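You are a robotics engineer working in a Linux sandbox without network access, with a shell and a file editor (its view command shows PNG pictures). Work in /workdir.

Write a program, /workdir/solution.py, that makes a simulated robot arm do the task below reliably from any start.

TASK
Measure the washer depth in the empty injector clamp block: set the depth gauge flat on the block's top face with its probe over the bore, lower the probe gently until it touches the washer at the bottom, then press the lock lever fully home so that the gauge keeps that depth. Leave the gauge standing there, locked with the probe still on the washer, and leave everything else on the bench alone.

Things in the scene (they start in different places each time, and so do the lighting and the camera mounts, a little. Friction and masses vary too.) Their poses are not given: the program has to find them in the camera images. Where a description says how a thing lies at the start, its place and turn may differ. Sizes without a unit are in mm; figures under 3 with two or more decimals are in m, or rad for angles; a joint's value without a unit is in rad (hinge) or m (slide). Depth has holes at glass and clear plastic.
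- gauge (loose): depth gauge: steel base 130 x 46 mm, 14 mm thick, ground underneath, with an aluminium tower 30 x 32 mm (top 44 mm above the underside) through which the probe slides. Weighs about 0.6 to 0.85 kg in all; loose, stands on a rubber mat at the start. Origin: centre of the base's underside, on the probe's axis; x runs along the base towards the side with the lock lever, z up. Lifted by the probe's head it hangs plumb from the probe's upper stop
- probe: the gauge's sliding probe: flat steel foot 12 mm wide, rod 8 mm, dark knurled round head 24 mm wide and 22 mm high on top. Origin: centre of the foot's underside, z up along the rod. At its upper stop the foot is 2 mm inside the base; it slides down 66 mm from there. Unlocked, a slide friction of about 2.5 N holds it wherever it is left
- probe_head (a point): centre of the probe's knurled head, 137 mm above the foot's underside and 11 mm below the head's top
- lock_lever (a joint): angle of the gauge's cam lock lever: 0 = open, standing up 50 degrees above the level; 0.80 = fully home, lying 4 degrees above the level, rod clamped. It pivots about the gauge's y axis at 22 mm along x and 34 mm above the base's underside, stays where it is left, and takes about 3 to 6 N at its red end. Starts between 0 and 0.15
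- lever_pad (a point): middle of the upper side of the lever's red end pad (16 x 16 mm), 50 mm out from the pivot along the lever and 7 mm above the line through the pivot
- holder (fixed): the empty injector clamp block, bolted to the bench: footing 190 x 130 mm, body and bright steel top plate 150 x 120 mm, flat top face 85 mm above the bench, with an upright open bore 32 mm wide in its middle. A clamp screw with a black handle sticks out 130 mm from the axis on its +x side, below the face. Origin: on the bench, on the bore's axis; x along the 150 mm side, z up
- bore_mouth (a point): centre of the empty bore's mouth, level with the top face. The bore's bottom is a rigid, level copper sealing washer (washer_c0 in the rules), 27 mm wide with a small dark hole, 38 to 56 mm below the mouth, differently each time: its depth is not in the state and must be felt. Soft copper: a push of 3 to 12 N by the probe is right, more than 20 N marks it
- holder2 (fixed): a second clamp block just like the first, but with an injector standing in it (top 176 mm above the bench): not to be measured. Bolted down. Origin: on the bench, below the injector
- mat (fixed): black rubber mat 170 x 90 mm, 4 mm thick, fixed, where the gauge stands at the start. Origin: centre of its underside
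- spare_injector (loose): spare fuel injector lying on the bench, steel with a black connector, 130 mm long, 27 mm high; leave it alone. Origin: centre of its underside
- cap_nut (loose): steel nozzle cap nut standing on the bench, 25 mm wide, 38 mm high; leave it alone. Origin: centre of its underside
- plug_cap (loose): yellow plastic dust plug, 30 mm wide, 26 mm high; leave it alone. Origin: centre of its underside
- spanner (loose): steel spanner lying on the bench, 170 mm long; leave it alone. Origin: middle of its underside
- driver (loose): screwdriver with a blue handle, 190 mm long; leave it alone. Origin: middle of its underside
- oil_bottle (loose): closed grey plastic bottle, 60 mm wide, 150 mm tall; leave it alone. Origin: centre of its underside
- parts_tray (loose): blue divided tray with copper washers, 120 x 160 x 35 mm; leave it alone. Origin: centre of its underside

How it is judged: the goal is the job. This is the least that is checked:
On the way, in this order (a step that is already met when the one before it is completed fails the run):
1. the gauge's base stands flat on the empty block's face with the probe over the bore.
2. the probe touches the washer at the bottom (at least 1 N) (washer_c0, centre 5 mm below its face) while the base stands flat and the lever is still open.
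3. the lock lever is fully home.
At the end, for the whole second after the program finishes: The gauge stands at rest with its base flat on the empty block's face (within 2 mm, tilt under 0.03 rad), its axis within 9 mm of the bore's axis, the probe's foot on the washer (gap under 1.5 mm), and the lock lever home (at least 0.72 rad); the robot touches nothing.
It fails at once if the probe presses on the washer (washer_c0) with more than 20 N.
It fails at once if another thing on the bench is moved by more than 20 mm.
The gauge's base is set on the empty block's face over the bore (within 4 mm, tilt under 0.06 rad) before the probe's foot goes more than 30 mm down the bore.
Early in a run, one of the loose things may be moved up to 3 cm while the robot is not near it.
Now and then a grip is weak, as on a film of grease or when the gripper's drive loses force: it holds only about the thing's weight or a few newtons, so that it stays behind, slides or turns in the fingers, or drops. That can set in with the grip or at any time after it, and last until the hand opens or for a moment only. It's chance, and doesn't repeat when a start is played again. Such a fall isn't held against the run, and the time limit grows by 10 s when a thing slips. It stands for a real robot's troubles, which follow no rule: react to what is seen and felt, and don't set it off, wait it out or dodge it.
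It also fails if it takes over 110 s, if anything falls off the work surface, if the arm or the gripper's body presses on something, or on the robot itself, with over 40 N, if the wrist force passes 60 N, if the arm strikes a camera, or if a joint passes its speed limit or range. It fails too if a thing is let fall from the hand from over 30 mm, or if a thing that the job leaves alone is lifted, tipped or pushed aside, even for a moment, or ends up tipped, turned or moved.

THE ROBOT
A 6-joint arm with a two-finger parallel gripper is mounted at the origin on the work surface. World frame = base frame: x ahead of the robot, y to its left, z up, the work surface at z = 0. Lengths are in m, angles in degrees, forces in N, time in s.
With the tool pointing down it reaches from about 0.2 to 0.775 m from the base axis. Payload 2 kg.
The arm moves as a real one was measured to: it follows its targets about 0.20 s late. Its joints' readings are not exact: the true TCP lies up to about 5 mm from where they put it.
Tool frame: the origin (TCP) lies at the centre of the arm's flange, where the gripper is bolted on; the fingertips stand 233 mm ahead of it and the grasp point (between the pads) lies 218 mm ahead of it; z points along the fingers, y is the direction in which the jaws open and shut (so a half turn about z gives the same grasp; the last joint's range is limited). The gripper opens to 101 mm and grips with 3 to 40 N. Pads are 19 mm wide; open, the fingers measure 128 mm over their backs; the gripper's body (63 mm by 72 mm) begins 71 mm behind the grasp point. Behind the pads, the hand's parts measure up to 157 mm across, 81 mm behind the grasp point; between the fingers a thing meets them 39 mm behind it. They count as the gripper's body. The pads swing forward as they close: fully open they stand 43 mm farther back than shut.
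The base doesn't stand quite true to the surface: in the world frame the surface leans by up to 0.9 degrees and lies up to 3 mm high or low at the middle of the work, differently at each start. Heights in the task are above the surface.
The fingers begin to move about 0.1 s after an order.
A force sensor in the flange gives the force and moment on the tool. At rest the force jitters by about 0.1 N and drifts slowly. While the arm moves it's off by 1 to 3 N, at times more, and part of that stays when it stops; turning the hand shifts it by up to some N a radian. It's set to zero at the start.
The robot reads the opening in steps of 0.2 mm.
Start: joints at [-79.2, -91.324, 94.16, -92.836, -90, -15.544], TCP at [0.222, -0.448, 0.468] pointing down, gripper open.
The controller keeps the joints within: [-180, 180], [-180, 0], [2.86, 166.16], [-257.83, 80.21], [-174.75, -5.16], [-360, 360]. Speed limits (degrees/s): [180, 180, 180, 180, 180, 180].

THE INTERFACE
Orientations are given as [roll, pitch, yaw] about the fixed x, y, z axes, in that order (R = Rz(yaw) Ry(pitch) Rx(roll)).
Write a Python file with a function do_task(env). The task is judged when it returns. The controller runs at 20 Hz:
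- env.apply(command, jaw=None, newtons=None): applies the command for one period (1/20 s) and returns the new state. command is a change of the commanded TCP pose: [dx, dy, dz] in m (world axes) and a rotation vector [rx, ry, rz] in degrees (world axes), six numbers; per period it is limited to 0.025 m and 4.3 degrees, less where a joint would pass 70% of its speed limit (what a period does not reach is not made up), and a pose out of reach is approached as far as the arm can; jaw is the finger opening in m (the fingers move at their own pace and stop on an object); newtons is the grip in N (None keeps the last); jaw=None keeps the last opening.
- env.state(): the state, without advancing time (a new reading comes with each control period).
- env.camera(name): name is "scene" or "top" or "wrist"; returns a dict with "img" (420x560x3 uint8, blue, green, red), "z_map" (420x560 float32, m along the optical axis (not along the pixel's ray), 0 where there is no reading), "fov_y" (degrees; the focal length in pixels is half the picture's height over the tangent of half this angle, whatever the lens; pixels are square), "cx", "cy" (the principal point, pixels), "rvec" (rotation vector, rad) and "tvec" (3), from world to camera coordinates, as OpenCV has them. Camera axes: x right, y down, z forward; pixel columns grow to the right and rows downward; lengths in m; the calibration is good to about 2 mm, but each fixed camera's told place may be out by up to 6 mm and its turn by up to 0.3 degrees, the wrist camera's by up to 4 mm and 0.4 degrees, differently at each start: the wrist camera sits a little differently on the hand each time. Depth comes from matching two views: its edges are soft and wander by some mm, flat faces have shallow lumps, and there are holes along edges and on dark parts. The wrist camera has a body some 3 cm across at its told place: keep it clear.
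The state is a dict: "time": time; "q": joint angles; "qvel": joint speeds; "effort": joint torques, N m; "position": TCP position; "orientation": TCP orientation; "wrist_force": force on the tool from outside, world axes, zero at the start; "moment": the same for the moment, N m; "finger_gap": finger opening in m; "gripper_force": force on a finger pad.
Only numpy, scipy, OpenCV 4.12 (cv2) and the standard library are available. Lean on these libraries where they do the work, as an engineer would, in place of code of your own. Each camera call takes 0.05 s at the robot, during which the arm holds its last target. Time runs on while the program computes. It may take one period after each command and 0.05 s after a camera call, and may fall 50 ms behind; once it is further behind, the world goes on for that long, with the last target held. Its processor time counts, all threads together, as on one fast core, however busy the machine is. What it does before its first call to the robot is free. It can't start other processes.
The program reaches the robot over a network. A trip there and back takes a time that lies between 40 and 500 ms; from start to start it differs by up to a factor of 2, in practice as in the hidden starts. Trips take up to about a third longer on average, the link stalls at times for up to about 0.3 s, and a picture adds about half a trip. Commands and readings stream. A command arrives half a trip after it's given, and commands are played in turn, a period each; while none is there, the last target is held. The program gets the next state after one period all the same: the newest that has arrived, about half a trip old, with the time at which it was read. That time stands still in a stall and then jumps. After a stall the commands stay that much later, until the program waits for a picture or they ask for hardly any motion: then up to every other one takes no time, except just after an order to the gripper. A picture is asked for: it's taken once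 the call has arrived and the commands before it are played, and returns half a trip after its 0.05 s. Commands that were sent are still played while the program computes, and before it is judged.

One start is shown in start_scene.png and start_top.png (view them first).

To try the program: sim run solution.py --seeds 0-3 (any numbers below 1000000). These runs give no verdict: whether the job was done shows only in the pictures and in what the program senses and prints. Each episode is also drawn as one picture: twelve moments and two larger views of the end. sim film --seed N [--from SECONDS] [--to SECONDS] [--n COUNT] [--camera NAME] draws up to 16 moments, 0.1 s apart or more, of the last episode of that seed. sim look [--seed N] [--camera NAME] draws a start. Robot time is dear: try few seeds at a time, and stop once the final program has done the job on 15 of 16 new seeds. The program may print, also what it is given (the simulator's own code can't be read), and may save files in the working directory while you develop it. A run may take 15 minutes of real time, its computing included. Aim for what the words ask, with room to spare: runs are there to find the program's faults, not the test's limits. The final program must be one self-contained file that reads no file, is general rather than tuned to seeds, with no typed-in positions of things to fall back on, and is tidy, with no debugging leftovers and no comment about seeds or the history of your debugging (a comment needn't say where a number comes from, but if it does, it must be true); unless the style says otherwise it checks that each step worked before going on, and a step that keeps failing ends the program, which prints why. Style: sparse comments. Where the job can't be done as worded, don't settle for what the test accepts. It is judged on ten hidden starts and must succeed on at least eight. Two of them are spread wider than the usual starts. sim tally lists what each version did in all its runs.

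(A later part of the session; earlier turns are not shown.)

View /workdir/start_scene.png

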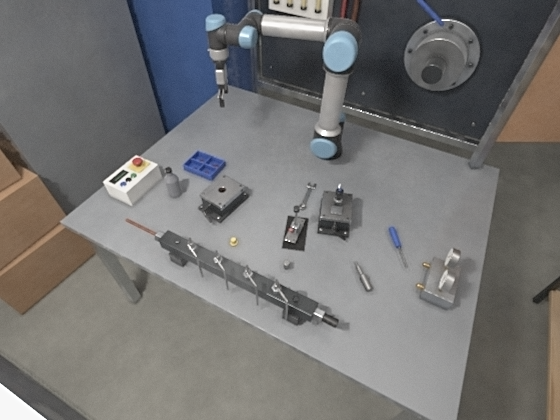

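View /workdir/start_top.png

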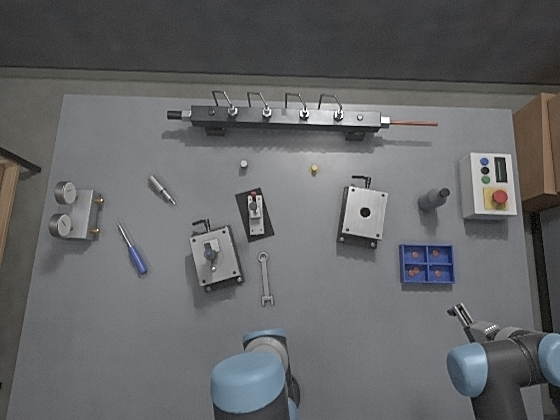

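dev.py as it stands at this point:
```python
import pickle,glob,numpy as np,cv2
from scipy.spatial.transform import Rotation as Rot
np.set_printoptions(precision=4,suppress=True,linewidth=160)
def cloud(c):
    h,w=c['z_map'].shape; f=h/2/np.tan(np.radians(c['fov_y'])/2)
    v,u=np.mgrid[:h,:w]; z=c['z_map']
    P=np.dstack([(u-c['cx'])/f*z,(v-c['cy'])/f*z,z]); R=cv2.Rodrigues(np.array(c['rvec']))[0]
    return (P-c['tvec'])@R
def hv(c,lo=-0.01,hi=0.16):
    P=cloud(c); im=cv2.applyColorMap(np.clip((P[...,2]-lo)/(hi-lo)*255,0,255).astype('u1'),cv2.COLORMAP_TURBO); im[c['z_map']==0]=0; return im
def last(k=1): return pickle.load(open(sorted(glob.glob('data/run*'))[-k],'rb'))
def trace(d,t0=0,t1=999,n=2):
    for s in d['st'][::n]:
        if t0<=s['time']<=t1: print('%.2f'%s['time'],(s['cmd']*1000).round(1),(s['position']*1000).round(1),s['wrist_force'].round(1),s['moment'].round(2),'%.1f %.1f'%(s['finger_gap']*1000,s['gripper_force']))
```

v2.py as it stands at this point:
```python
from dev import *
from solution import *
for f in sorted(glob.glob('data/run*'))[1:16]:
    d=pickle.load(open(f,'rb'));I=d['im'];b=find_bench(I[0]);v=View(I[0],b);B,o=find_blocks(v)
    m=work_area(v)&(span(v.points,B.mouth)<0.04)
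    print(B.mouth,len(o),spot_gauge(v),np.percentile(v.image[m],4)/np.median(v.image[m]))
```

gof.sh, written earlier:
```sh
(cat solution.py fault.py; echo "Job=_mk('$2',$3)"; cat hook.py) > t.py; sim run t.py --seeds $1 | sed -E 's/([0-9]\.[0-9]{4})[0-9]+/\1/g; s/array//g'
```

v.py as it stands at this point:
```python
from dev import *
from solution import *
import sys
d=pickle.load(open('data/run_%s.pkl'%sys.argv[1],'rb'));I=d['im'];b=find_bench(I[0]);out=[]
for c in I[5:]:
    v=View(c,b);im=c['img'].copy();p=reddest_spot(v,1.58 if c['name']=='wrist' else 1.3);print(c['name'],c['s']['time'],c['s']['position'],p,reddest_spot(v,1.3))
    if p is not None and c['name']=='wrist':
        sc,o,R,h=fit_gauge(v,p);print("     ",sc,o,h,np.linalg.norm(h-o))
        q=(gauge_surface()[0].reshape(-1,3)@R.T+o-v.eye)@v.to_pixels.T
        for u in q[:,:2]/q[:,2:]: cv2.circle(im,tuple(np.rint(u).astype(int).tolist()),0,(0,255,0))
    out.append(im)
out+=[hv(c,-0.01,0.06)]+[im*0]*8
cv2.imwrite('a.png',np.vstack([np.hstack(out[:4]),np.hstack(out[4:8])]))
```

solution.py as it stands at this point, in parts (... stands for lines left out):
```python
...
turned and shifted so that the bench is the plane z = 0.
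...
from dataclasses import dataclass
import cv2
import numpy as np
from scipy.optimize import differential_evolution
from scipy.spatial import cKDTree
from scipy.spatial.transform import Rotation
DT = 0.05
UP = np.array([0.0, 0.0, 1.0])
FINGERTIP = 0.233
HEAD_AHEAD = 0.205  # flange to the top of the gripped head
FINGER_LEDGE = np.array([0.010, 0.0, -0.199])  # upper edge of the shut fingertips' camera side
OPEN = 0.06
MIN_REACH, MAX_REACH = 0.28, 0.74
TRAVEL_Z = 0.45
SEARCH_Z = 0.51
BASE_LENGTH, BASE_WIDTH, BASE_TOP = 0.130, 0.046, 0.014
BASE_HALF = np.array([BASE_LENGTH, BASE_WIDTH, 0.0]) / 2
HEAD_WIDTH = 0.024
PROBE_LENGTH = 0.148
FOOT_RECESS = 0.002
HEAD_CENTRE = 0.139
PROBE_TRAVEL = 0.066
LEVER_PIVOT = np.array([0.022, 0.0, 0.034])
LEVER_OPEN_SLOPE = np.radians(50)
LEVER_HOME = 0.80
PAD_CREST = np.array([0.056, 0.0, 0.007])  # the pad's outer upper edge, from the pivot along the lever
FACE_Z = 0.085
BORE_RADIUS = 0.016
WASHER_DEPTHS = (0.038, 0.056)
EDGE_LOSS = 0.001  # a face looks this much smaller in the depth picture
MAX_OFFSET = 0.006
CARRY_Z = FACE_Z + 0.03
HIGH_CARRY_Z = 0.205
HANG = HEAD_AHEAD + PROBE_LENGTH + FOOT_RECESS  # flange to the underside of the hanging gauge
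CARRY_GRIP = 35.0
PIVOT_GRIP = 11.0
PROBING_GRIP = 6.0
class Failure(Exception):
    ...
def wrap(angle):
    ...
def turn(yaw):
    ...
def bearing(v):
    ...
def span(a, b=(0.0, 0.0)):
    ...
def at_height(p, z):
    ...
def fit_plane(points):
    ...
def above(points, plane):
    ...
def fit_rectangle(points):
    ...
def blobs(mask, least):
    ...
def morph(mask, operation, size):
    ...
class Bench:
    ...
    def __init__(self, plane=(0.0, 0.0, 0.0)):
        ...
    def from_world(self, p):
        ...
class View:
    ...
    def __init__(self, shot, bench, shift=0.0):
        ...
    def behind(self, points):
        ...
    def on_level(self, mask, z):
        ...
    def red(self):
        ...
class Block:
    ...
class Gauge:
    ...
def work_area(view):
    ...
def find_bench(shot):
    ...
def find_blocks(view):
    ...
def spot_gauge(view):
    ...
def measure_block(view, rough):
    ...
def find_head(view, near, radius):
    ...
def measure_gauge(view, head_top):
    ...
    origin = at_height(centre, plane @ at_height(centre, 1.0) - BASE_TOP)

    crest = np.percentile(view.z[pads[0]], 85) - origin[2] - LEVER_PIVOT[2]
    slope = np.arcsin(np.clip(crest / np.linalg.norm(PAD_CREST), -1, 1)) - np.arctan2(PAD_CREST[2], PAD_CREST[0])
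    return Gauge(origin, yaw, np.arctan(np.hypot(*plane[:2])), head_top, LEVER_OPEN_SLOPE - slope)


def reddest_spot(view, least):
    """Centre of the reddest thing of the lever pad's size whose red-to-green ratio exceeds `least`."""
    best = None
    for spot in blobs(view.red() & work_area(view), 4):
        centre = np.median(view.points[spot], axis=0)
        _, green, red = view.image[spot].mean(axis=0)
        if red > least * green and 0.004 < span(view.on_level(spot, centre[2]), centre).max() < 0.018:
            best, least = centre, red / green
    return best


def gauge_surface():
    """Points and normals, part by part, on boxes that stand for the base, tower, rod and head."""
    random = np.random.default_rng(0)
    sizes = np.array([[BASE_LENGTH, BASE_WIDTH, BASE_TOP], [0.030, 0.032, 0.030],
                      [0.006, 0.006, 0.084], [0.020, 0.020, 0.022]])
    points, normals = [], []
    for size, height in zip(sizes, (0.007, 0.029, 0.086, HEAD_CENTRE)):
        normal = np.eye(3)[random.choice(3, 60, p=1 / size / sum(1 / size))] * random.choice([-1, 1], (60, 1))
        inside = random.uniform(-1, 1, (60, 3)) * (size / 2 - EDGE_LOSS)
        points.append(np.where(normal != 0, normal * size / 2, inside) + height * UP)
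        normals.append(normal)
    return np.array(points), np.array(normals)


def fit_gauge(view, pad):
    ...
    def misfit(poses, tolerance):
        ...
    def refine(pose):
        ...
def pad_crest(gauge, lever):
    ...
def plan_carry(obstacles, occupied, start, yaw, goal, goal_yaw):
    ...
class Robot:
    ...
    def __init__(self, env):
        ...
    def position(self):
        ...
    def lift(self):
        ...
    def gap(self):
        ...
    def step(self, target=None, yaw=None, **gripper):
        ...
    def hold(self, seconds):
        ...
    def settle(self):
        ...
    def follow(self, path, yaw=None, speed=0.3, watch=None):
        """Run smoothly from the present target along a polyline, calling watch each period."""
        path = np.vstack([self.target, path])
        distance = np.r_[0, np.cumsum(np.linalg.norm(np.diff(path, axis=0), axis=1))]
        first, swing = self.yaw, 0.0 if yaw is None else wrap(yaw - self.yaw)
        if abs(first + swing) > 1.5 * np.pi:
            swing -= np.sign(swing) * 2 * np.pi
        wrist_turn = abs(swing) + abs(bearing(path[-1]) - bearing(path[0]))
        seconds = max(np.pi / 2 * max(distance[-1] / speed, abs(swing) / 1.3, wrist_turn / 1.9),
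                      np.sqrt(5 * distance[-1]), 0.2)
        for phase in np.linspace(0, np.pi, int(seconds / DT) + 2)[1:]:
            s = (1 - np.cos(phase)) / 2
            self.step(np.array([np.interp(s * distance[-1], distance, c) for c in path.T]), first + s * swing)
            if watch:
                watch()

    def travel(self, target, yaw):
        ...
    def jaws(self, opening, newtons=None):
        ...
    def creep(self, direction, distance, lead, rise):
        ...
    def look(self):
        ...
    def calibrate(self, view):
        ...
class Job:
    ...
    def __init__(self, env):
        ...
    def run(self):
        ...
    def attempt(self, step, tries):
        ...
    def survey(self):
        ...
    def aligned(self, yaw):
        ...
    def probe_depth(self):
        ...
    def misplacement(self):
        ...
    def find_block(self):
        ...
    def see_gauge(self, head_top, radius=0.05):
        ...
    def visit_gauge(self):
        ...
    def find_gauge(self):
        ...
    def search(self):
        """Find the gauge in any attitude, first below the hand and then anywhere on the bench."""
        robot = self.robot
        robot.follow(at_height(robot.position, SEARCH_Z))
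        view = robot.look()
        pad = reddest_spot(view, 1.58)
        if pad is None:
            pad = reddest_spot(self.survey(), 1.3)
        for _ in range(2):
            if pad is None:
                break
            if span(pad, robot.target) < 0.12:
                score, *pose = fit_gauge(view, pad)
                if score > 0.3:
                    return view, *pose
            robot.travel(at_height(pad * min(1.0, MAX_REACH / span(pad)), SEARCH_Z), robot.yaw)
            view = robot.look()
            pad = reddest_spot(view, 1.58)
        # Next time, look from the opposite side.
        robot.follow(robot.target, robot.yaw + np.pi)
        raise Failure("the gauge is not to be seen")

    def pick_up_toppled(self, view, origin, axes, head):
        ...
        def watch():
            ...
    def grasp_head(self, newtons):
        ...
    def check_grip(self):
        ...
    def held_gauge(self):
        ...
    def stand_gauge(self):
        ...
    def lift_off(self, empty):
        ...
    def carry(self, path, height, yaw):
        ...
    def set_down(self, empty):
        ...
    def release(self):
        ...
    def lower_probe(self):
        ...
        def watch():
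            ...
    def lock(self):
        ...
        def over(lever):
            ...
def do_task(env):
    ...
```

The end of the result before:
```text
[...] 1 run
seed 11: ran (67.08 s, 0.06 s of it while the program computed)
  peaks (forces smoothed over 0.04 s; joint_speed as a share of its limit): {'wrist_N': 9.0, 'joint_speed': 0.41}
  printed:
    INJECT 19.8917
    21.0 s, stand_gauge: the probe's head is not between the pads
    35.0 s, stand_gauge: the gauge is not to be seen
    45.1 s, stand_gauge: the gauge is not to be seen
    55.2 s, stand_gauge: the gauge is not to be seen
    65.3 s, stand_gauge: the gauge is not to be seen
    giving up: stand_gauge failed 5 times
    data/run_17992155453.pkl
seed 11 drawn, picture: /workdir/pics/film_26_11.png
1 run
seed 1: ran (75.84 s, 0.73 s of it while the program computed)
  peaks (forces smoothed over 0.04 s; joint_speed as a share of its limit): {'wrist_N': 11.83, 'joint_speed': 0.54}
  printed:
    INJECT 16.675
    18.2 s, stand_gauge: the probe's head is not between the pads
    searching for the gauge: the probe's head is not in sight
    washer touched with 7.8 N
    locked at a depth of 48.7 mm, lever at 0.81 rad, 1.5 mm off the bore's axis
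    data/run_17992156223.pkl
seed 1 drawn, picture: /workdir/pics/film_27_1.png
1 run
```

```bash
cd /workdir; python3 v.py 17992155453; cp a.png b.png; python3 v.py 17992154893 2>&1 | head -14
```

View /workdir/b.png

View /workdir/a.png

```text
wrist 24.1333 [0.3813 0.307  0.5111] None [0.3252 0.109  0.0177]
top 28.85 [ 0.2218 -0.4478  0.5151] [ 0.367  -0.4779  0.007 ] [ 0.367  -0.4779  0.007 ]
wrist 31.175 [ 0.3658 -0.475   0.5156] None [ 0.4002 -0.5746  0.0015]
wrist 36.3833 [ 0.3658 -0.475   0.5156] None [ 0.408  -0.5717  0.0003]
top 39.0 [ 0.2218 -0.4478  0.5151] [ 0.3669 -0.4782  0.0059] [ 0.3669 -0.4782  0.0059]
wrist 41.3167 [ 0.3658 -0.4752  0.5156] None [ 0.408  -0.572   0.0006]
wrist 46.6417 [ 0.3658 -0.4752  0.5156] None [ 0.3997 -0.5746  0.0013]
top 49.1417 [ 0.2218 -0.4478  0.5151] [ 0.367  -0.4772  0.0078] [ 0.367  -0.4772  0.0078]
wrist 51.3833 [ 0.3659 -0.4743  0.5155] None [ 0.4005 -0.5749  0.0011]
wrist 56.6333 [ 0.3659 -0.4743  0.5156] None [ 0.4079 -0.5721  0.0004]
top 59.175 [ 0.2218 -0.4478  0.5151] [ 0.3667 -0.4778  0.0055] [ 0.3667 -0.4778  0.0055]
wrist 61.5167 [ 0.3655 -0.4749  0.5156] None [ 0.4078 -0.5715  0.0007]
wrist 19.9083 [0.5245 0.3395 0.4699] [0.5613 0.1563 0.0237] [0.5613 0.1563 0.0237]
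      0.5977189831617802 [0.507  0.2273 0.0228] [0.5009 0.1016 0.0152] 0.126086919363799
wrist 23.3667 [0.5252 0.3397 0.5329] [0.5612 0.156  0.0241] [0.5612 0.156  0.0241]
      0.5713641385186586 [0.5078 0.2273 0.0234] [0.5004 0.0991 0.0145] 0.12876549323058856
wrist 25.3417 [0.5249 0.3396 0.5099] [0.5613 0.1562 0.0234] [0.5613 0.1562 0.0234]
      0.5496059508113297 [0.5057 0.2274 0.0223] [0.5002 0.0985 0.0142] 0.1292785937651767
wrist 28.0083 [0.5663 0.1578 0.51  ] None [0.5578 0.1544 0.022 ]
wrist 33.3583 [0.5663 0.1578 0.51  ] [0.5579 0.1518 0.0223] [0.5579 0.1518 0.0223]
      0.7440950439245199 [0.505  0.2239 0.0221] [0.4983 0.0983 0.0148] 0.12591848664467842
wrist 52.6083 [0.5233 0.34   0.4692] [0.5722 0.3258 0.1681] [0.5722 0.3258 0.1681]
      0.6166071092116413 [0.5142 0.3316 0.0966] [0.5165 0.3358 0.235 ] 0.1384308385447985
wrist 56.3 [0.5256 0.3455 0.4568] [0.5751 0.3313 0.1561] [0.5751 0.3313 0.1561]
      0.6467245518460709 [0.5188 0.3389 0.0835] [0.519  0.3402 0.2221] 0.13855627826426345
wrist 70.1833 [0.524  0.3428 0.3913] [0.578  0.3312 0.1579] [0.578  0.3312 0.1579]
```

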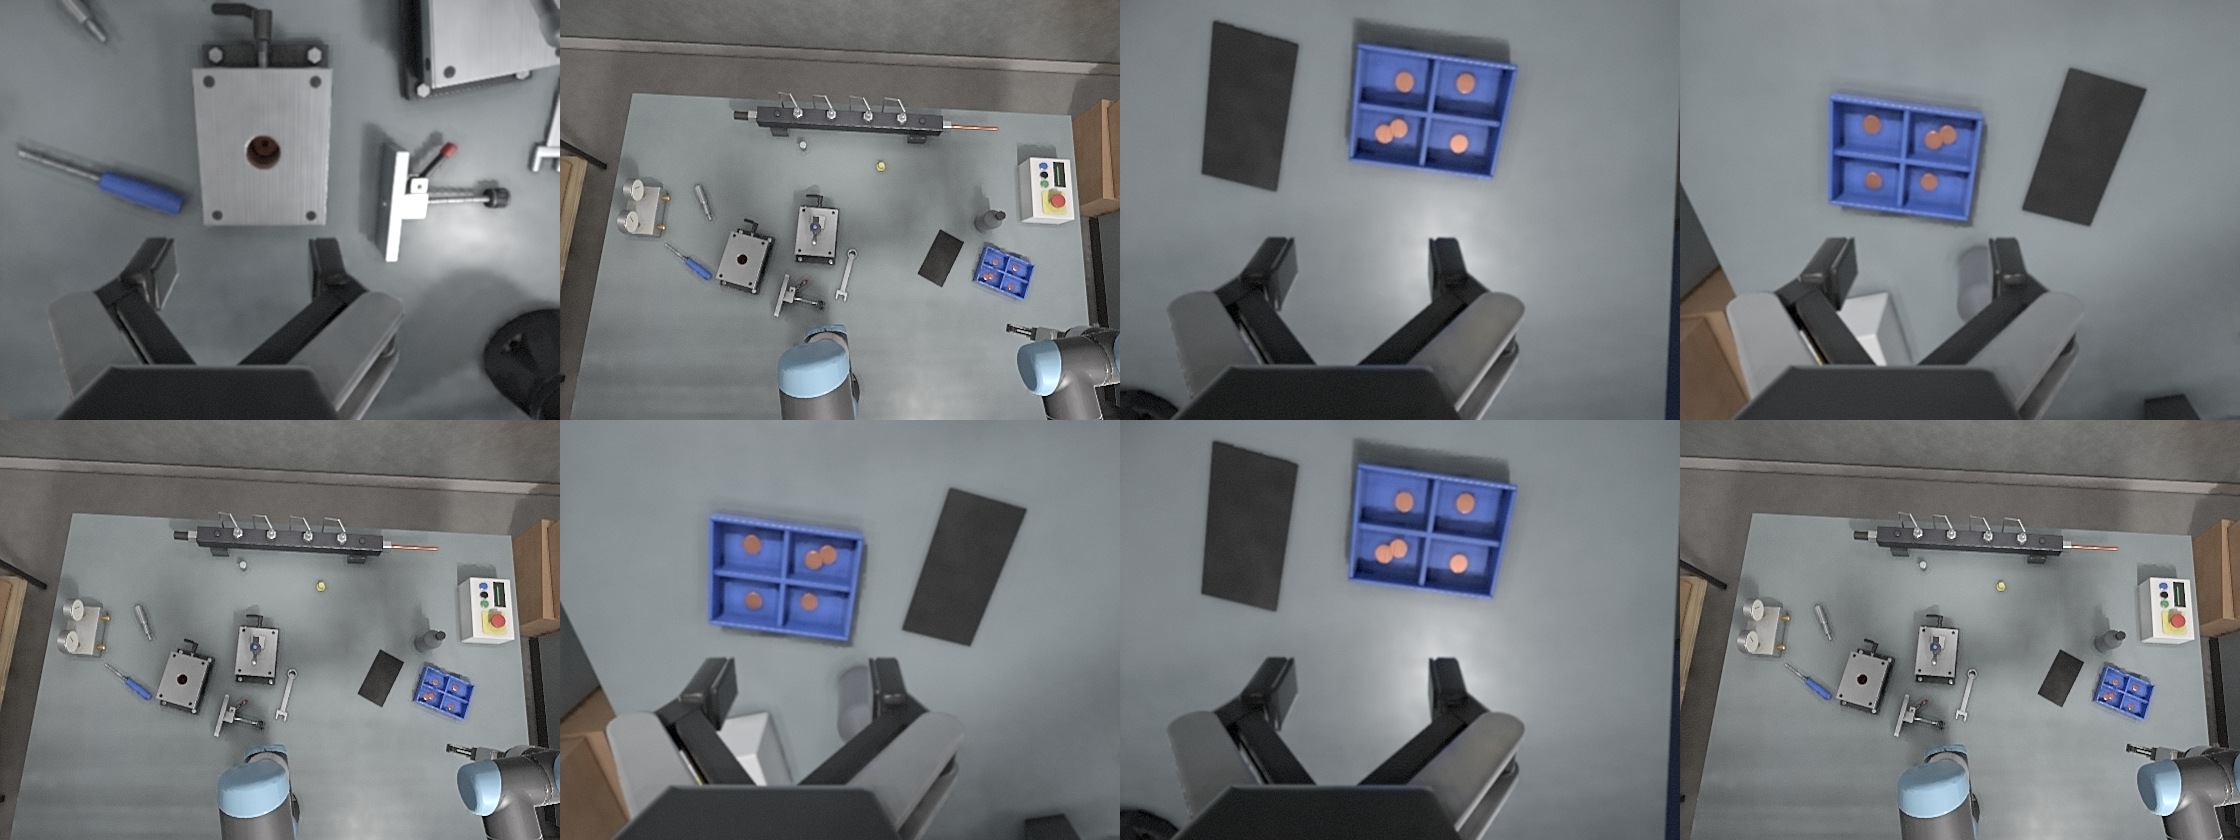

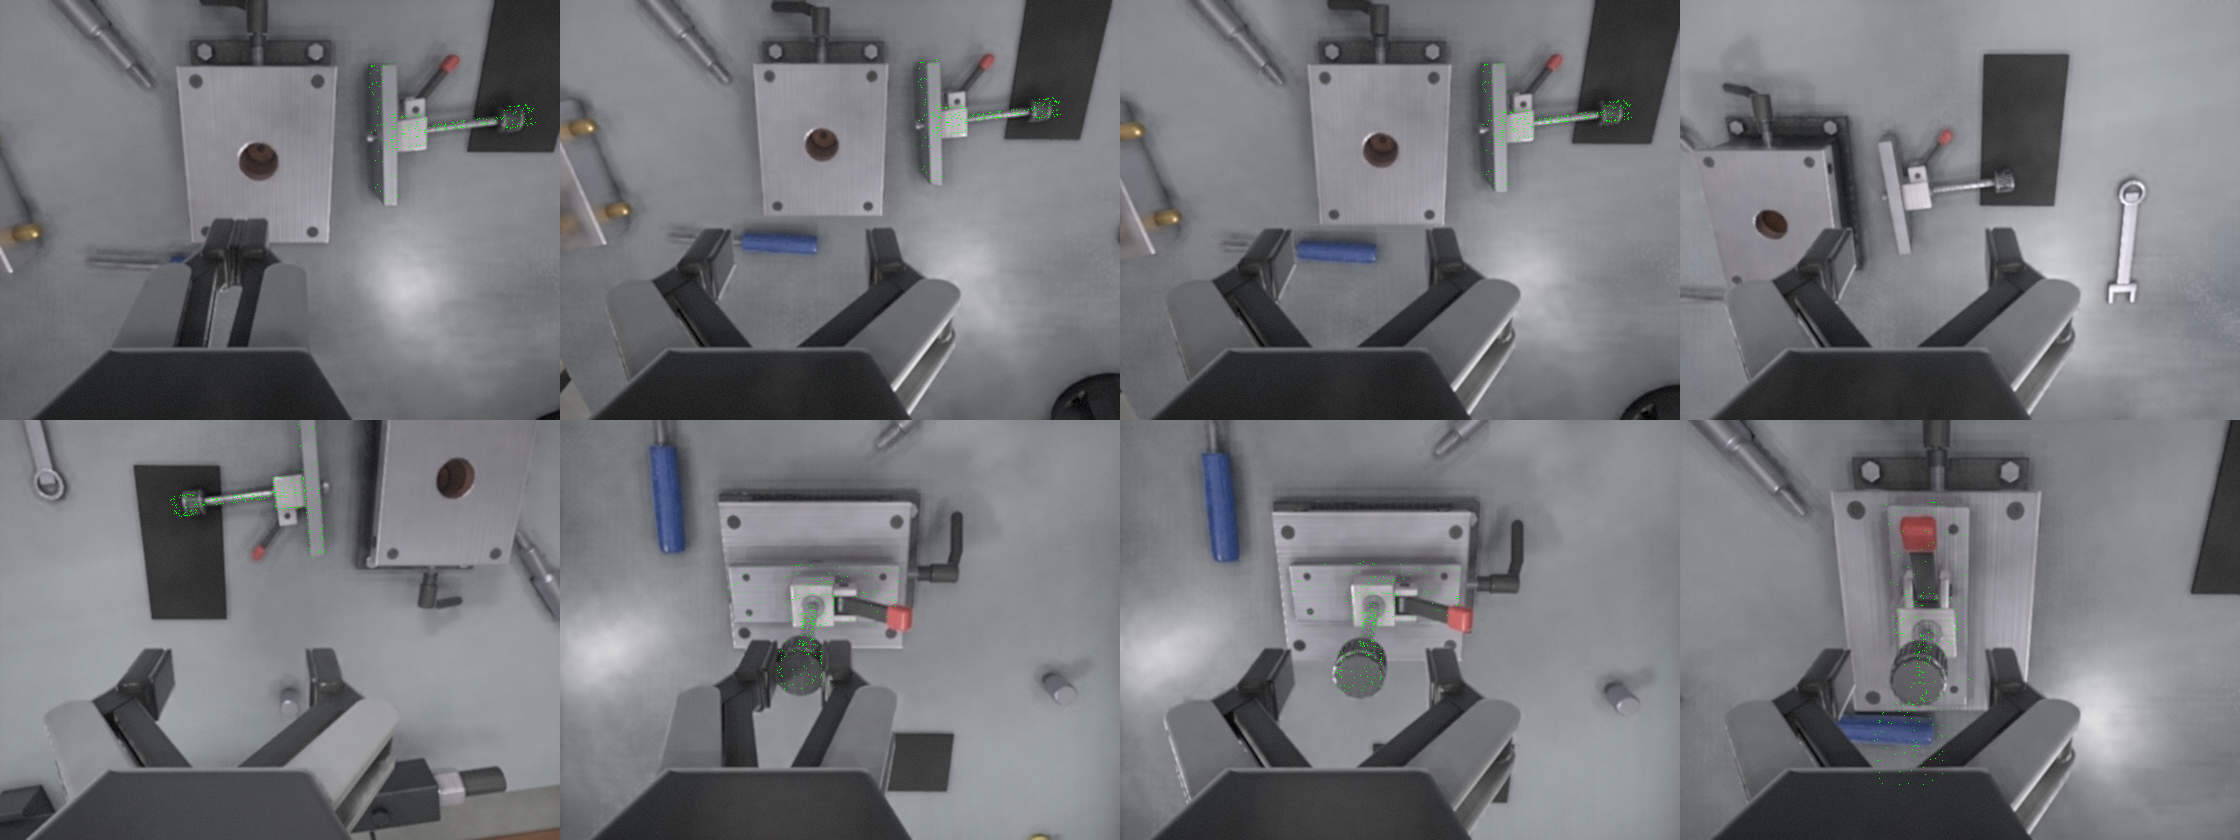

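```bash
cd /workdir; python3 - <<'E'
s=open('solution.py').read()
def rep(a,b):
    global s
    assert s.count(a)==1,a
    s=s.replace(a,b)
def between(a,b,new):
    global s
    i=s.index(a);j=s.index(b,i);s=s[:i]+new+s[j:]
between("def reddest_spot","def gauge_surface",'''def find_pad(view, near, mouth):
    """The nearest red spot of the pad's size, or None; copper in the bore or the blue tray does not count."""
    blue = view.image[..., 0] > 1.3 * view.image[..., 2]
    spots = []
    for spot in blobs(view.red() & work_area(view), 3):
        centre = np.median(view.points[spot], axis=0)
        in_tray = blue[morph(spot, cv2.MORPH_DILATE, 15)].mean() > 0.2
        in_bore = span(centre, mouth) < 0.025 and centre[2] < mouth[2] + 0.005
        if not in_tray and not in_bore and 0.003 < span(view.on_level(spot, centre[2]), centre).max() < 0.018:
            spots.append(centre)
    return min(spots, key=lambda spot: span(spot, near), default=None)


''')
rep('''        robot.follow(at_height(robot.position, SEARCH_Z))
        view = robot.look()
        pad = reddest_spot(view, 1.58)
        if pad is None:
            pad = reddest_spot(self.survey(), 1.3)
''','''        here = at_height(robot.position, SEARCH_Z)
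        robot.follow(here)
        view = robot.look()
        pad = find_pad(view, here, self.block.mouth)
        if pad is None:
            pad = find_pad(self.survey(), here, self.block.mouth)
''')
rep("pad = reddest_spot(view, 1.58)","pad = find_pad(view, pad, self.block.mouth)")
open('solution.py','w').write(s)
E
cat > v2.py <<'E'
from dev import *
from solution import *
for f in ('17992155453','17992154893','17992148241','17992148658','17992147962','17992146664','17992146730'):
    d=pickle.load(open('data/run_%s.pkl'%f,'rb'));I=d['im'];b=find_bench(I[0]);m=find_blocks(View(I[0],b))[0].mouth;print(f,m)
    for c in I[:1]+I[3:10]: print('  ',c['name'],find_pad(View(c,b),c['s']['position'],m))
E
python3 v2.py; sh gof.sh 11 carry 0.085
```

```text
17992155453 [0.3694 0.3072 0.085 ]
   top [ 0.4726 -0.3533  0.0574]
   wrist [ 0.475  -0.3561  0.0692]
   wrist [ 0.475  -0.356   0.0799]
   wrist [0.3252 0.109  0.0177]
   top None
   wrist None
   wrist None
   top None
17992154893 [0.5109 0.3367 0.085 ]
   top [0.606  0.0761 0.061 ]
   wrist [0.6093 0.0732 0.076 ]
   wrist [0.6094 0.0733 0.088 ]
   wrist [0.5613 0.1563 0.0237]
   wrist [0.5612 0.156  0.0241]
   wrist [0.5613 0.1562 0.0234]
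   wrist [0.5578 0.1544 0.022 ]
   wrist [0.5579 0.1518 0.0223]
17992148241 [0.5071 0.1647 0.085 ]
   top [ 0.5689 -0.0694  0.0571]
   wrist [ 0.5642 -0.0678  0.0744]
   wrist [ 0.5641 -0.0679  0.0865]
   wrist [0.5975 0.006  0.0184]
   wrist [0.5973 0.0051 0.0186]
   top [0.599  0.0013 0.0101]
   top [0.5983 0.0013 0.0119]
   top [0.5989 0.0013 0.0091]
17992148658 [0.4889 0.0825 0.085 ]
   top [0.6452 0.2713 0.0639]
   wrist [0.6484 0.2694 0.082 ]
   wrist [0.6477 0.2698 0.0923]
   top [0.5441 0.1107 0.1418]
   wrist [0.546  0.109  0.1629]
   wrist [0.5461 0.109  0.1633]
   top [0.5421 0.11   0.1434]
   wrist [0.5458 0.1091 0.1632]
17992147962 [0.5875 0.259  0.085 ]
   top [ 0.551  -0.2749  0.0636]
   wrist [ 0.5409 -0.2784  0.0826]
   wrist [ 0.5403 -0.2783  0.0945]
   top [0.445  0.0842 0.0529]
   wrist [0.4392 0.0768 0.0768]
   wrist [0.4384 0.0769 0.0892]
   wrist [0.648  0.2441 0.1861]
   wrist [0.6493 0.2436 0.1627]
17992146664 [ 0.4325 -0.3648  0.085 ]
   top [ 0.7197 -0.0619  0.0575]
   wrist [ 0.7187 -0.0662  0.0774]
   wrist [ 0.7184 -0.0654  0.0878]
   wrist [ 0.4889 -0.3714  0.1864]
   wrist [ 0.4893 -0.3718  0.1588]
   wrist [ 0.4901 -0.3714  0.1597]
   wrist [ 0.5057 -0.3723  0.1267]
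17992146730 [0.5109 0.3367 0.085 ]
   top [0.606  0.0761 0.061 ]
   wrist [0.6092 0.0731 0.0758]
   wrist [0.6093 0.0729 0.0882]
   wrist [0.5741 0.3284 0.1837]
   wrist [0.5746 0.3278 0.1586]
   wrist [0.5751 0.3277 0.1592]
   wrist [0.5891 0.3259 0.1273]
seed 11: ran (73.37 s, 0.88 s of it while the program computed)
  peaks (forces smoothed over 0.04 s; joint_speed as a share of its limit): {'wrist_N': 9.48, 'joint_speed': 0.38}
  printed:
    INJECT 19.725
    20.7 s, stand_gauge: the probe's head is not between the pads
    washer touched with 7.6 N
    locked at a depth of 42.1 mm, lever at 0.80 rad, 1.9 mm off the bore's axis
    data/run_17992157117.pkl
seed 11 drawn, picture: /workdir/pics/film_28_11.png
1 run
```

```bash
cd /workdir; sed -i 's/        robot.follow(robot.target, robot.yaw + np.pi)/        robot.travel(here, robot.yaw + np.pi)/' solution.py; awk 'length>120' solution.py; sim run solution.py --seeds 100-107
```

```text
seed 100: ran (48.6 s)
  peaks (forces smoothed over 0.04 s; joint_speed as a share of its limit): {'wrist_N': 10.02, 'joint_speed': 0.6}
  printed:
    washer touched with 5.3 N
    locked at a depth of 46.3 mm, lever at 0.81 rad, 0.5 mm off the bore's axis
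seed 101: ran (45.72 s)
  peaks (forces smoothed over 0.04 s; joint_speed as a share of its limit): {'wrist_N': 9.53, 'joint_speed': 0.28}
  printed:
    washer touched with 6.2 N
    locked at a depth of 45.8 mm, lever at 0.81 rad, 0.4 mm off the bore's axis
seed 102: ran (47.0 s)
  peaks (forces smoothed over 0.04 s; joint_speed as a share of its limit): {'wrist_N': 9.42, 'joint_speed': 0.3}
  printed:
    washer touched with 6.7 N
    locked at a depth of 37.9 mm, lever at 0.81 rad, 0.9 mm off the bore's axis
seed 103: ran (50.09 s)
  peaks (forces smoothed over 0.04 s; joint_speed as a share of its limit): {'wrist_N': 9.36, 'joint_speed': 0.28}
  printed:
    washer touched with 6.9 N
    locked at a depth of 54.1 mm, lever at 0.82 rad, 2.7 mm off the bore's axis
seed 104: ran (58.27 s)
  peaks (forces smoothed over 0.04 s; joint_speed as a share of its limit): {'wrist_N': 9.31, 'joint_speed': 0.66}
  printed:
    washer touched with 5.0 N
    locked at a depth of 50.1 mm, lever at 0.81 rad, 1.4 mm off the bore's axis
seed 105: ran (45.29 s)
  peaks (forces smoothed over 0.04 s; joint_speed as a share of its limit): {'wrist_N': 9.88, 'joint_speed': 0.22}
  printed:
    washer touched with 7.4 N
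    locked at a depth of 46.6 mm, lever at 0.81 rad, 2.4 mm off the bore's axis
seed 106: ran (48.49 s)
  peaks (forces smoothed over 0.04 s; joint_speed as a share of its limit): {'wrist_N': 9.96, 'joint_speed': 0.21}
  printed:
    washer touched with 5.6 N
    locked at a depth of 53.8 mm, lever at 0.81 rad, 0.8 mm off the bore's axis
seed 107: ran (48.49 s)
  peaks (forces smoothed over 0.04 s; joint_speed as a share of its limit): {'wrist_N': 8.31, 'joint_speed': 0.35}
  printed:
    washer touched with 5.8 N
    locked at a depth of 43.0 mm, lever at 0.81 rad, 1.1 mm off the bore's axis
seed 100 drawn, picture: /workdir/pics/film_36_100.png
seed 101 drawn, picture: /workdir/pics/film_36_101.png
seed 102 drawn, picture: /workdir/pics/film_36_102.png
seed 103 drawn, picture: /workdir/pics/film_36_103.png
seed 104 drawn, picture: /workdir/pics/film_36_104.png
seed 105 drawn, picture: /workdir/pics/film_36_105.png
seed 106 drawn, picture: /workdir/pics/film_36_106.png
seed 107 drawn, picture: /workdir/pics/film_36_107.png
8 run
```

View /workdir/pics/film_36_104.png

View /workdir/pics/film_36_103.png

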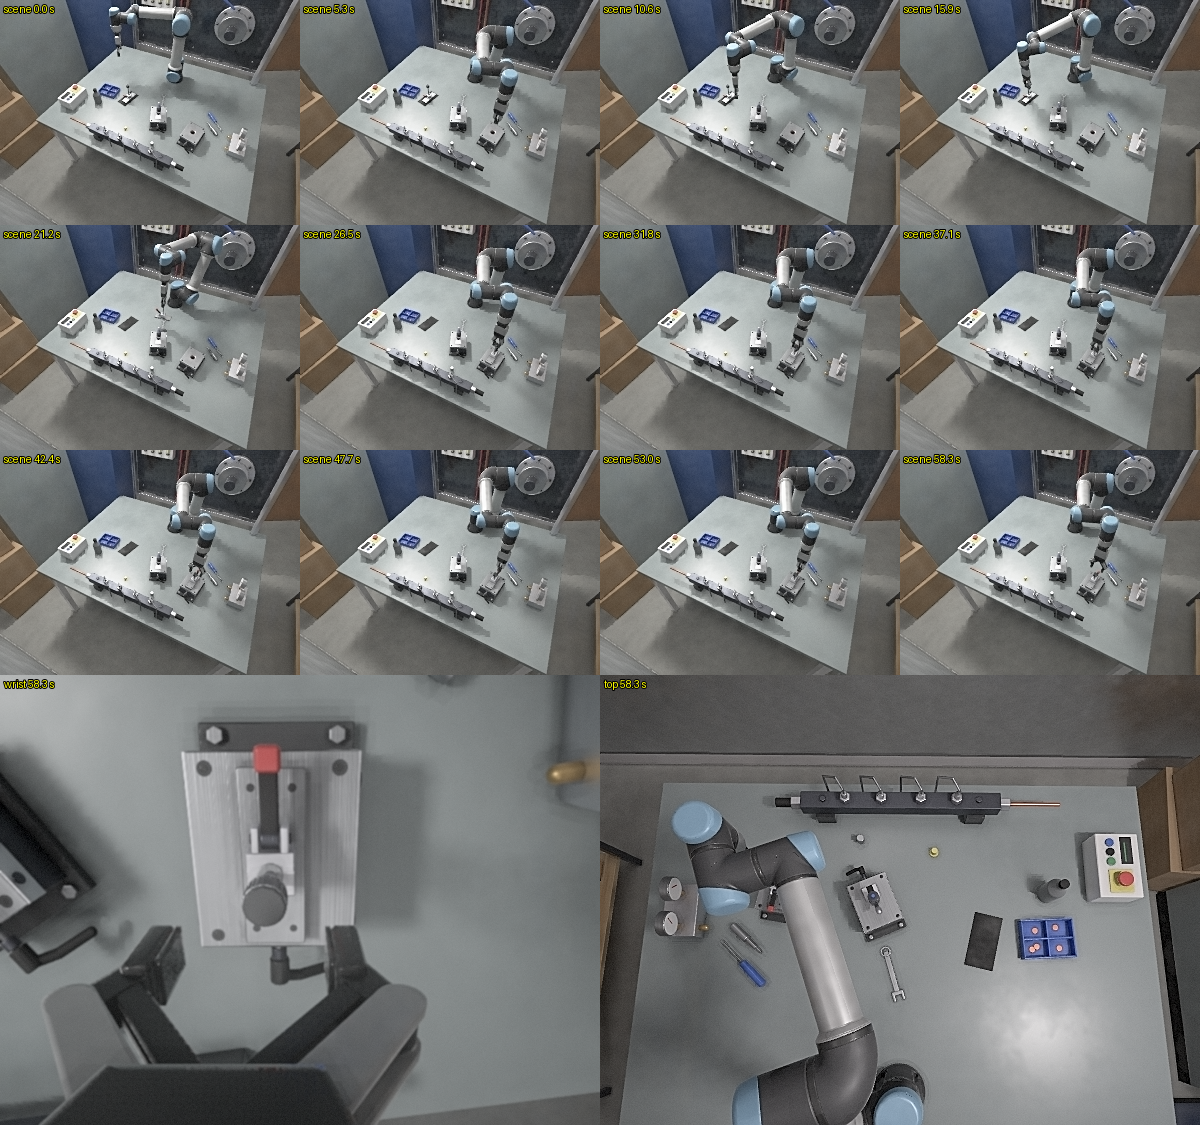

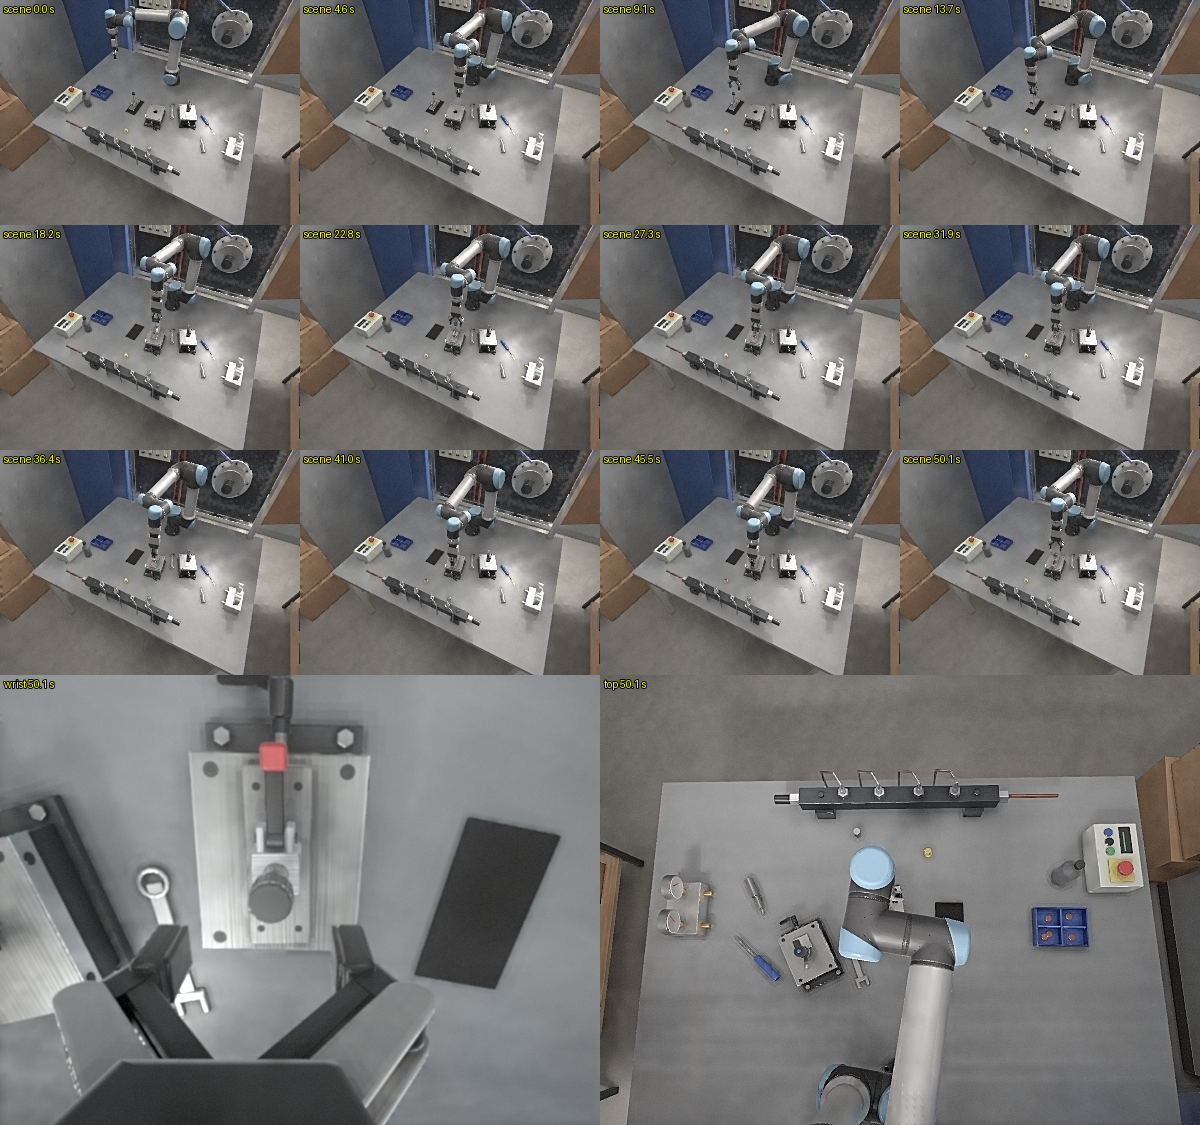

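```bash
cd /workdir; sed -i 's|wrist_turn / 1.9|wrist_turn / 1.5|' solution.py; sim run solution.py --seeds 200-207 | grep -v drawn
```

```text
seed 200: ran (48.85 s)
  peaks (forces smoothed over 0.04 s; joint_speed as a share of its limit): {'wrist_N': 10.35, 'joint_speed': 0.22}
  printed:
    washer touched with 5.9 N
    locked at a depth of 45.4 mm, lever at 0.81 rad, 1.6 mm off the bore's axis
seed 201: ran (51.87 s)
  peaks (forces smoothed over 0.04 s; joint_speed as a share of its limit): {'wrist_N': 9.66, 'joint_speed': 0.28}
  printed:
    washer touched with 7.7 N
    locked at a depth of 54.6 mm, lever at 0.82 rad, 0.2 mm off the bore's axis
seed 202: ran (48.16 s)
  peaks (forces smoothed over 0.04 s; joint_speed as a share of its limit): {'wrist_N': 10.07, 'joint_speed': 0.19}
  printed:
    washer touched with 5.8 N
    locked at a depth of 44.5 mm, lever at 0.82 rad, 1.1 mm off the bore's axis
seed 203: ran (53.48 s)
  peaks (forces smoothed over 0.04 s; joint_speed as a share of its limit): {'wrist_N': 8.9, 'joint_speed': 0.3}
  printed:
    washer touched with 6.0 N
    locked at a depth of 47.4 mm, lever at 0.81 rad, 1.1 mm off the bore's axis
seed 204: ran (48.18 s)
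  peaks (forces smoothed over 0.04 s; joint_speed as a share of its limit): {'wrist_N': 8.35, 'joint_speed': 0.33}
  printed:
    washer touched with 4.7 N
    locked at a depth of 46.8 mm, lever at 0.82 rad, 1.5 mm off the bore's axis
seed 205: ran (54.26 s)
  peaks (forces smoothed over 0.04 s; joint_speed as a share of its limit): {'wrist_N': 9.44, 'joint_speed': 0.25}
  printed:
    washer touched with 7.3 N
    locked at a depth of 52.6 mm, lever at 0.81 rad, 1.4 mm off the bore's axis
seed 206: ran (58.08 s)
  peaks (forces smoothed over 0.04 s; joint_speed as a share of its limit): {'wrist_N': 10.77, 'joint_speed': 0.51}
  printed:
    washer touched with 5.3 N
    locked at a depth of 44.9 mm, lever at 0.81 rad, 1.4 mm off the bore's axis
seed 207: ran (52.95 s)
  peaks (forces smoothed over 0.04 s; joint_speed as a share of its limit): {'wrist_N': 8.54, 'joint_speed': 0.28}
  printed:
    washer touched with 6.0 N
    locked at a depth of 49.8 mm, lever at 0.80 rad, 2.3 mm off the bore's axis
8 run
```

```bash
cd /workdir; sim run solution.py --seeds 208-215 | grep -v drawn; sim tally; python3 -c "
import cv2,glob,numpy as np
F=sorted(glob.glob('pics/film_*_2[01][0-9].png'),key=lambda f:f[-7:]);print(len(F))
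T=[cv2.imread(f)[675:,100:480] for f in F]
cv2.imwrite('a.png',np.vstack([np.hstack(T[i:i+4]) for i in range(0,16,4)]))"
```

View /workdir/a.png

```text
seed 208: ran (46.96 s)
  peaks (forces smoothed over 0.04 s; joint_speed as a share of its limit): {'wrist_N': 9.52, 'joint_speed': 0.3}
  printed:
    washer touched with 6.7 N
    locked at a depth of 54.7 mm, lever at 0.81 rad, 0.4 mm off the bore's axis
seed 209: ran (54.34 s)
  peaks (forces smoothed over 0.04 s; joint_speed as a share of its limit): {'wrist_N': 8.89, 'joint_speed': 0.27}
  printed:
    washer touched with 5.6 N
    locked at a depth of 44.4 mm, lever at 0.80 rad, 1.1 mm off the bore's axis
seed 210: ran (46.9 s)
  peaks (forces smoothed over 0.04 s; joint_speed as a share of its limit): {'wrist_N': 9.4, 'joint_speed': 0.2}
  printed:
    washer touched with 6.2 N
    locked at a depth of 55.7 mm, lever at 0.81 rad, 1.2 mm off the bore's axis
seed 211: ran (49.07 s)
  peaks (forces smoothed over 0.04 s; joint_speed as a share of its limit): {'wrist_N': 9.16, 'joint_speed': 0.27}
  printed:
    washer touched with 7.5 N
    locked at a depth of 47.3 mm, lever at 0.80 rad, 0.9 mm off the bore's axis
seed 212: ran (55.22 s)
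  peaks (forces smoothed over 0.04 s; joint_speed as a share of its limit): {'wrist_N': 8.66, 'joint_speed': 0.28}
  printed:
    washer touched with 4.4 N
    locked at a depth of 45.8 mm, lever at 0.83 rad, 0.8 mm off the bore's axis
seed 213: ran (51.01 s)
  peaks (forces smoothed over 0.04 s; joint_speed as a share of its limit): {'wrist_N': 8.49, 'joint_speed': 0.22}
  printed:
    washer touched with 5.5 N
    locked at a depth of 54.9 mm, lever at 0.80 rad, 1.5 mm off the bore's axis
seed 214: ran (50.03 s)
  peaks (forces smoothed over 0.04 s; joint_speed as a share of its limit): {'wrist_N': 8.77, 'joint_speed': 0.25}
  printed:
    washer touched with 6.7 N
    locked at a depth of 43.2 mm, lever at 0.81 rad, 1.0 mm off the bore's axis
seed 215: ran (58.56 s)
  peaks (forces smoothed over 0.04 s; joint_speed as a share of its limit): {'wrist_N': 9.53, 'joint_speed': 0.52}
  printed:
    washer touched with 4.9 N
    locked at a depth of 41.9 mm, lever at 0.82 rad, 1.6 mm off the bore's axis
8 run
versions 1-6: 18 runs
version 7, t.py: 1 runs, on seeds 10; peak wrist force 8 N, highest fall 34 mm, largest shift of a thing to be left alone 0 mm
version 8, t.py: 1 runs, on seeds 7; peak wrist force 9 N, highest fall 1 mm, largest shift of a thing to be left alone 0 mm
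version 9, t.py: 1 runs, on seeds 6; peak wrist force 9 N, highest fall 0 mm, largest shift of a thing to be left alone 0 mm
version 10, t.py: 1 runs, on seeds 10; peak wrist force 8 N, highest fall 33 mm, largest shift of a thing to be left alone 0 mm
version 11, t.py: 1 runs, on seeds 7; peak wrist force 9 N, highest fall 0 mm, largest shift of a thing to be left alone 0 mm
version 12, t.py: 1 runs, on seeds 10; peak wrist force 9 N, highest fall 33 mm, largest shift of a thing to be left alone 0 mm
version 13, t.py: 1 runs, on seeds 4; peak wrist force 8 N, highest fall 25 mm, largest shift of a thing to be left alone 0 mm
version 14, t.py: 1 runs, on seeds 11; peak wrist force 9 N, highest fall 22 mm, largest shift of a thing to be left alone 0 mm
version 15, t.py: 1 runs, on seeds 1; peak wrist force 12 N, highest fall 30 mm, largest shift of a thing to be left alone 0 mm
version 16, t.py: 1 runs, on seeds 11; peak wrist force 10 N, highest fall 22 mm, largest shift of a thing to be left alone 0 mm
version 17, solution.py: 8 runs, on seeds 100-107; peak wrist force 10 N, highest fall 0 mm, largest shift of a thing to be left alone 0 mm
version 18, solution.py as it stands: 16 runs, on seeds 200-215; peak wrist force 11 N, highest fall 0 mm, largest shift of a thing to be left alone 0 mm
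16
```

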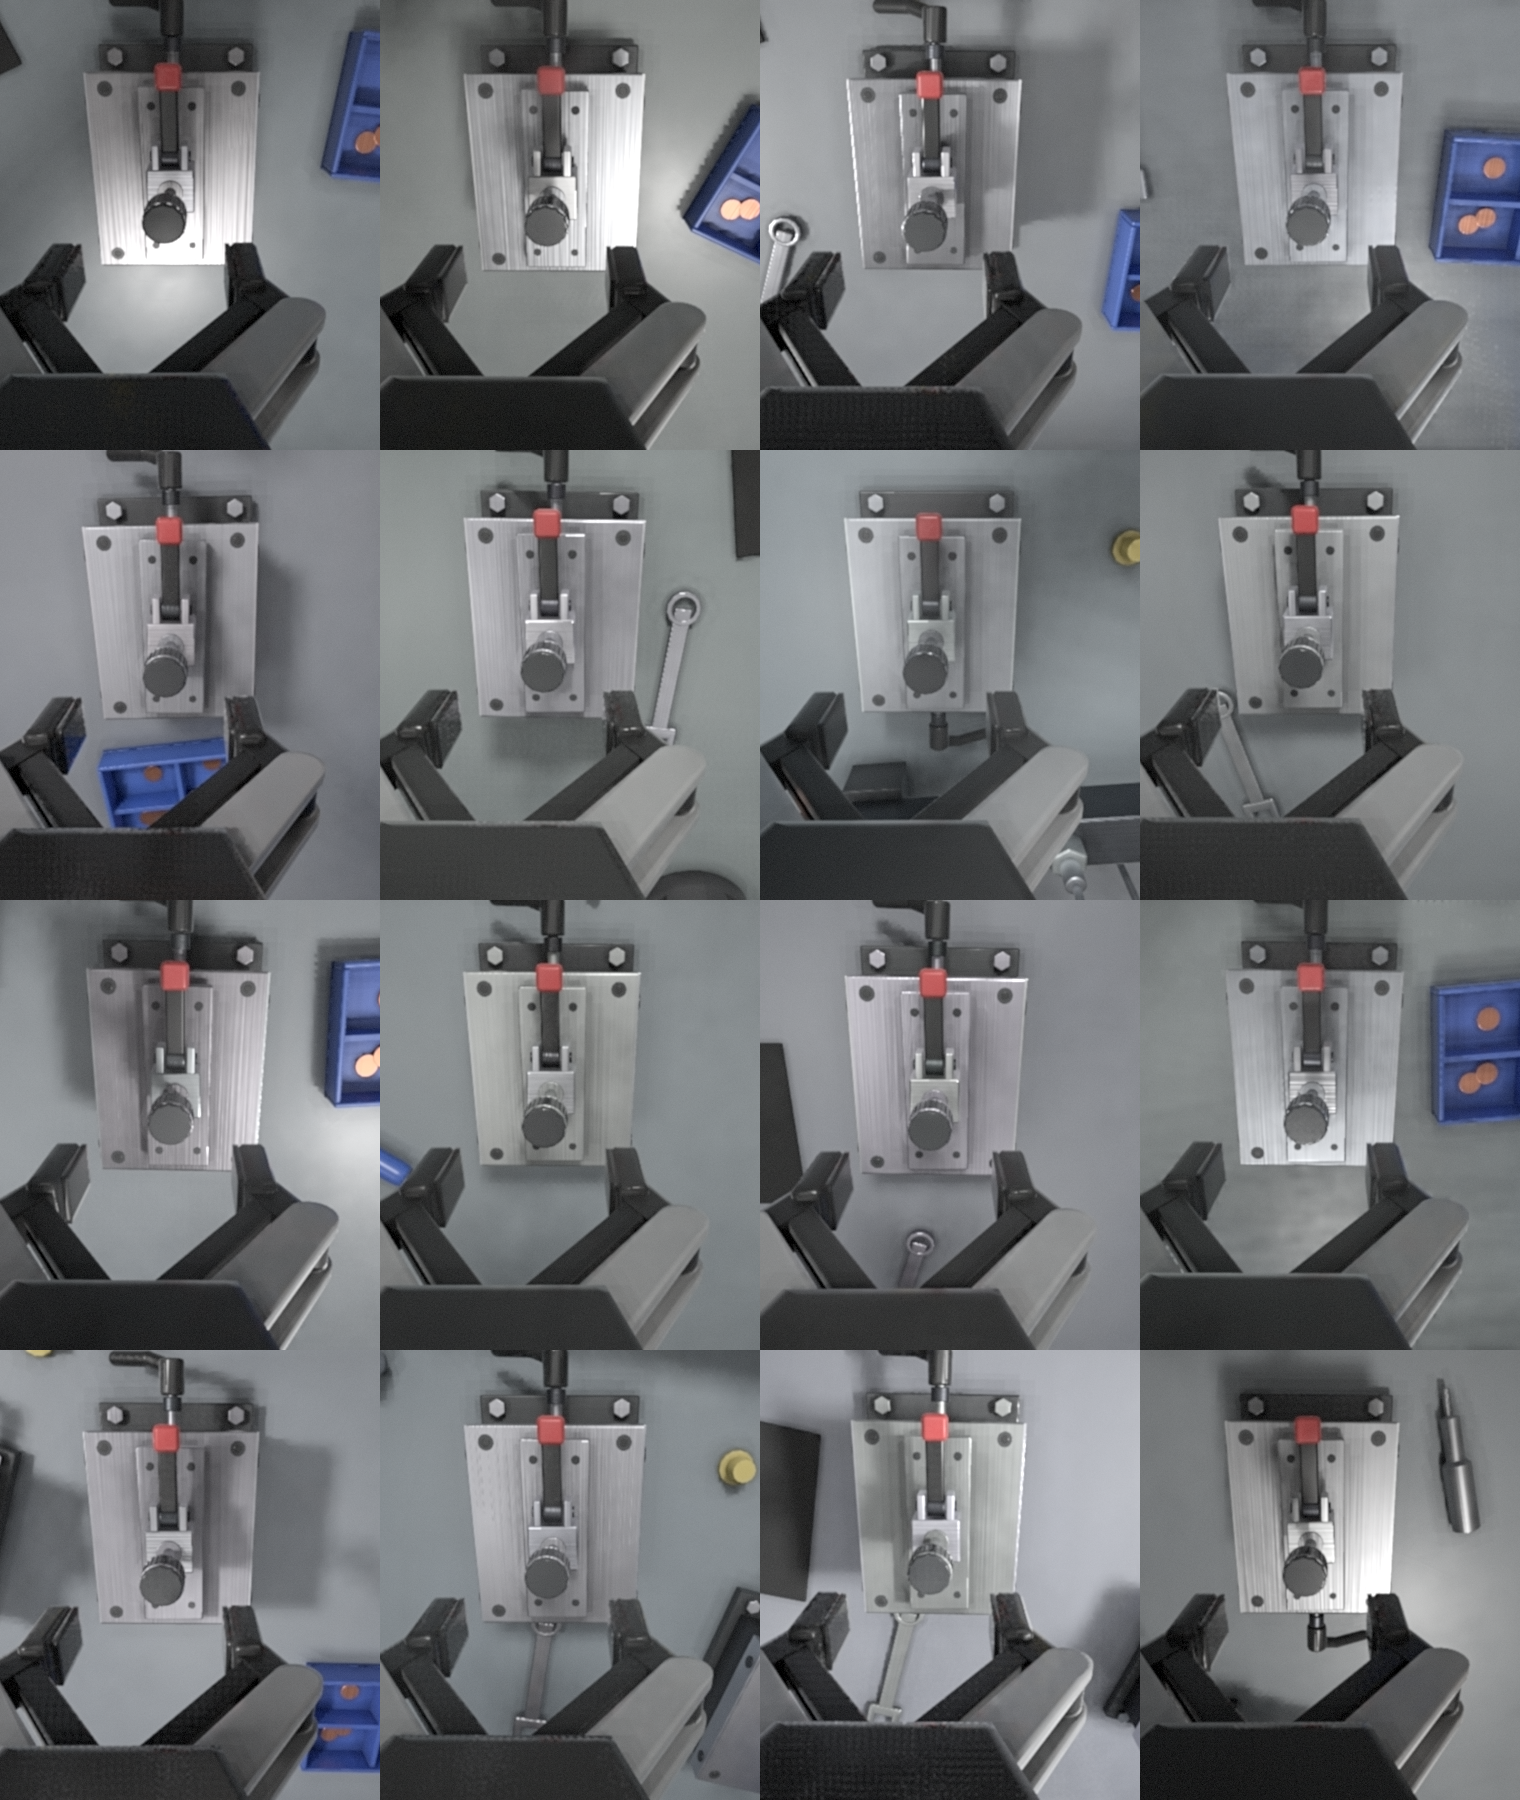

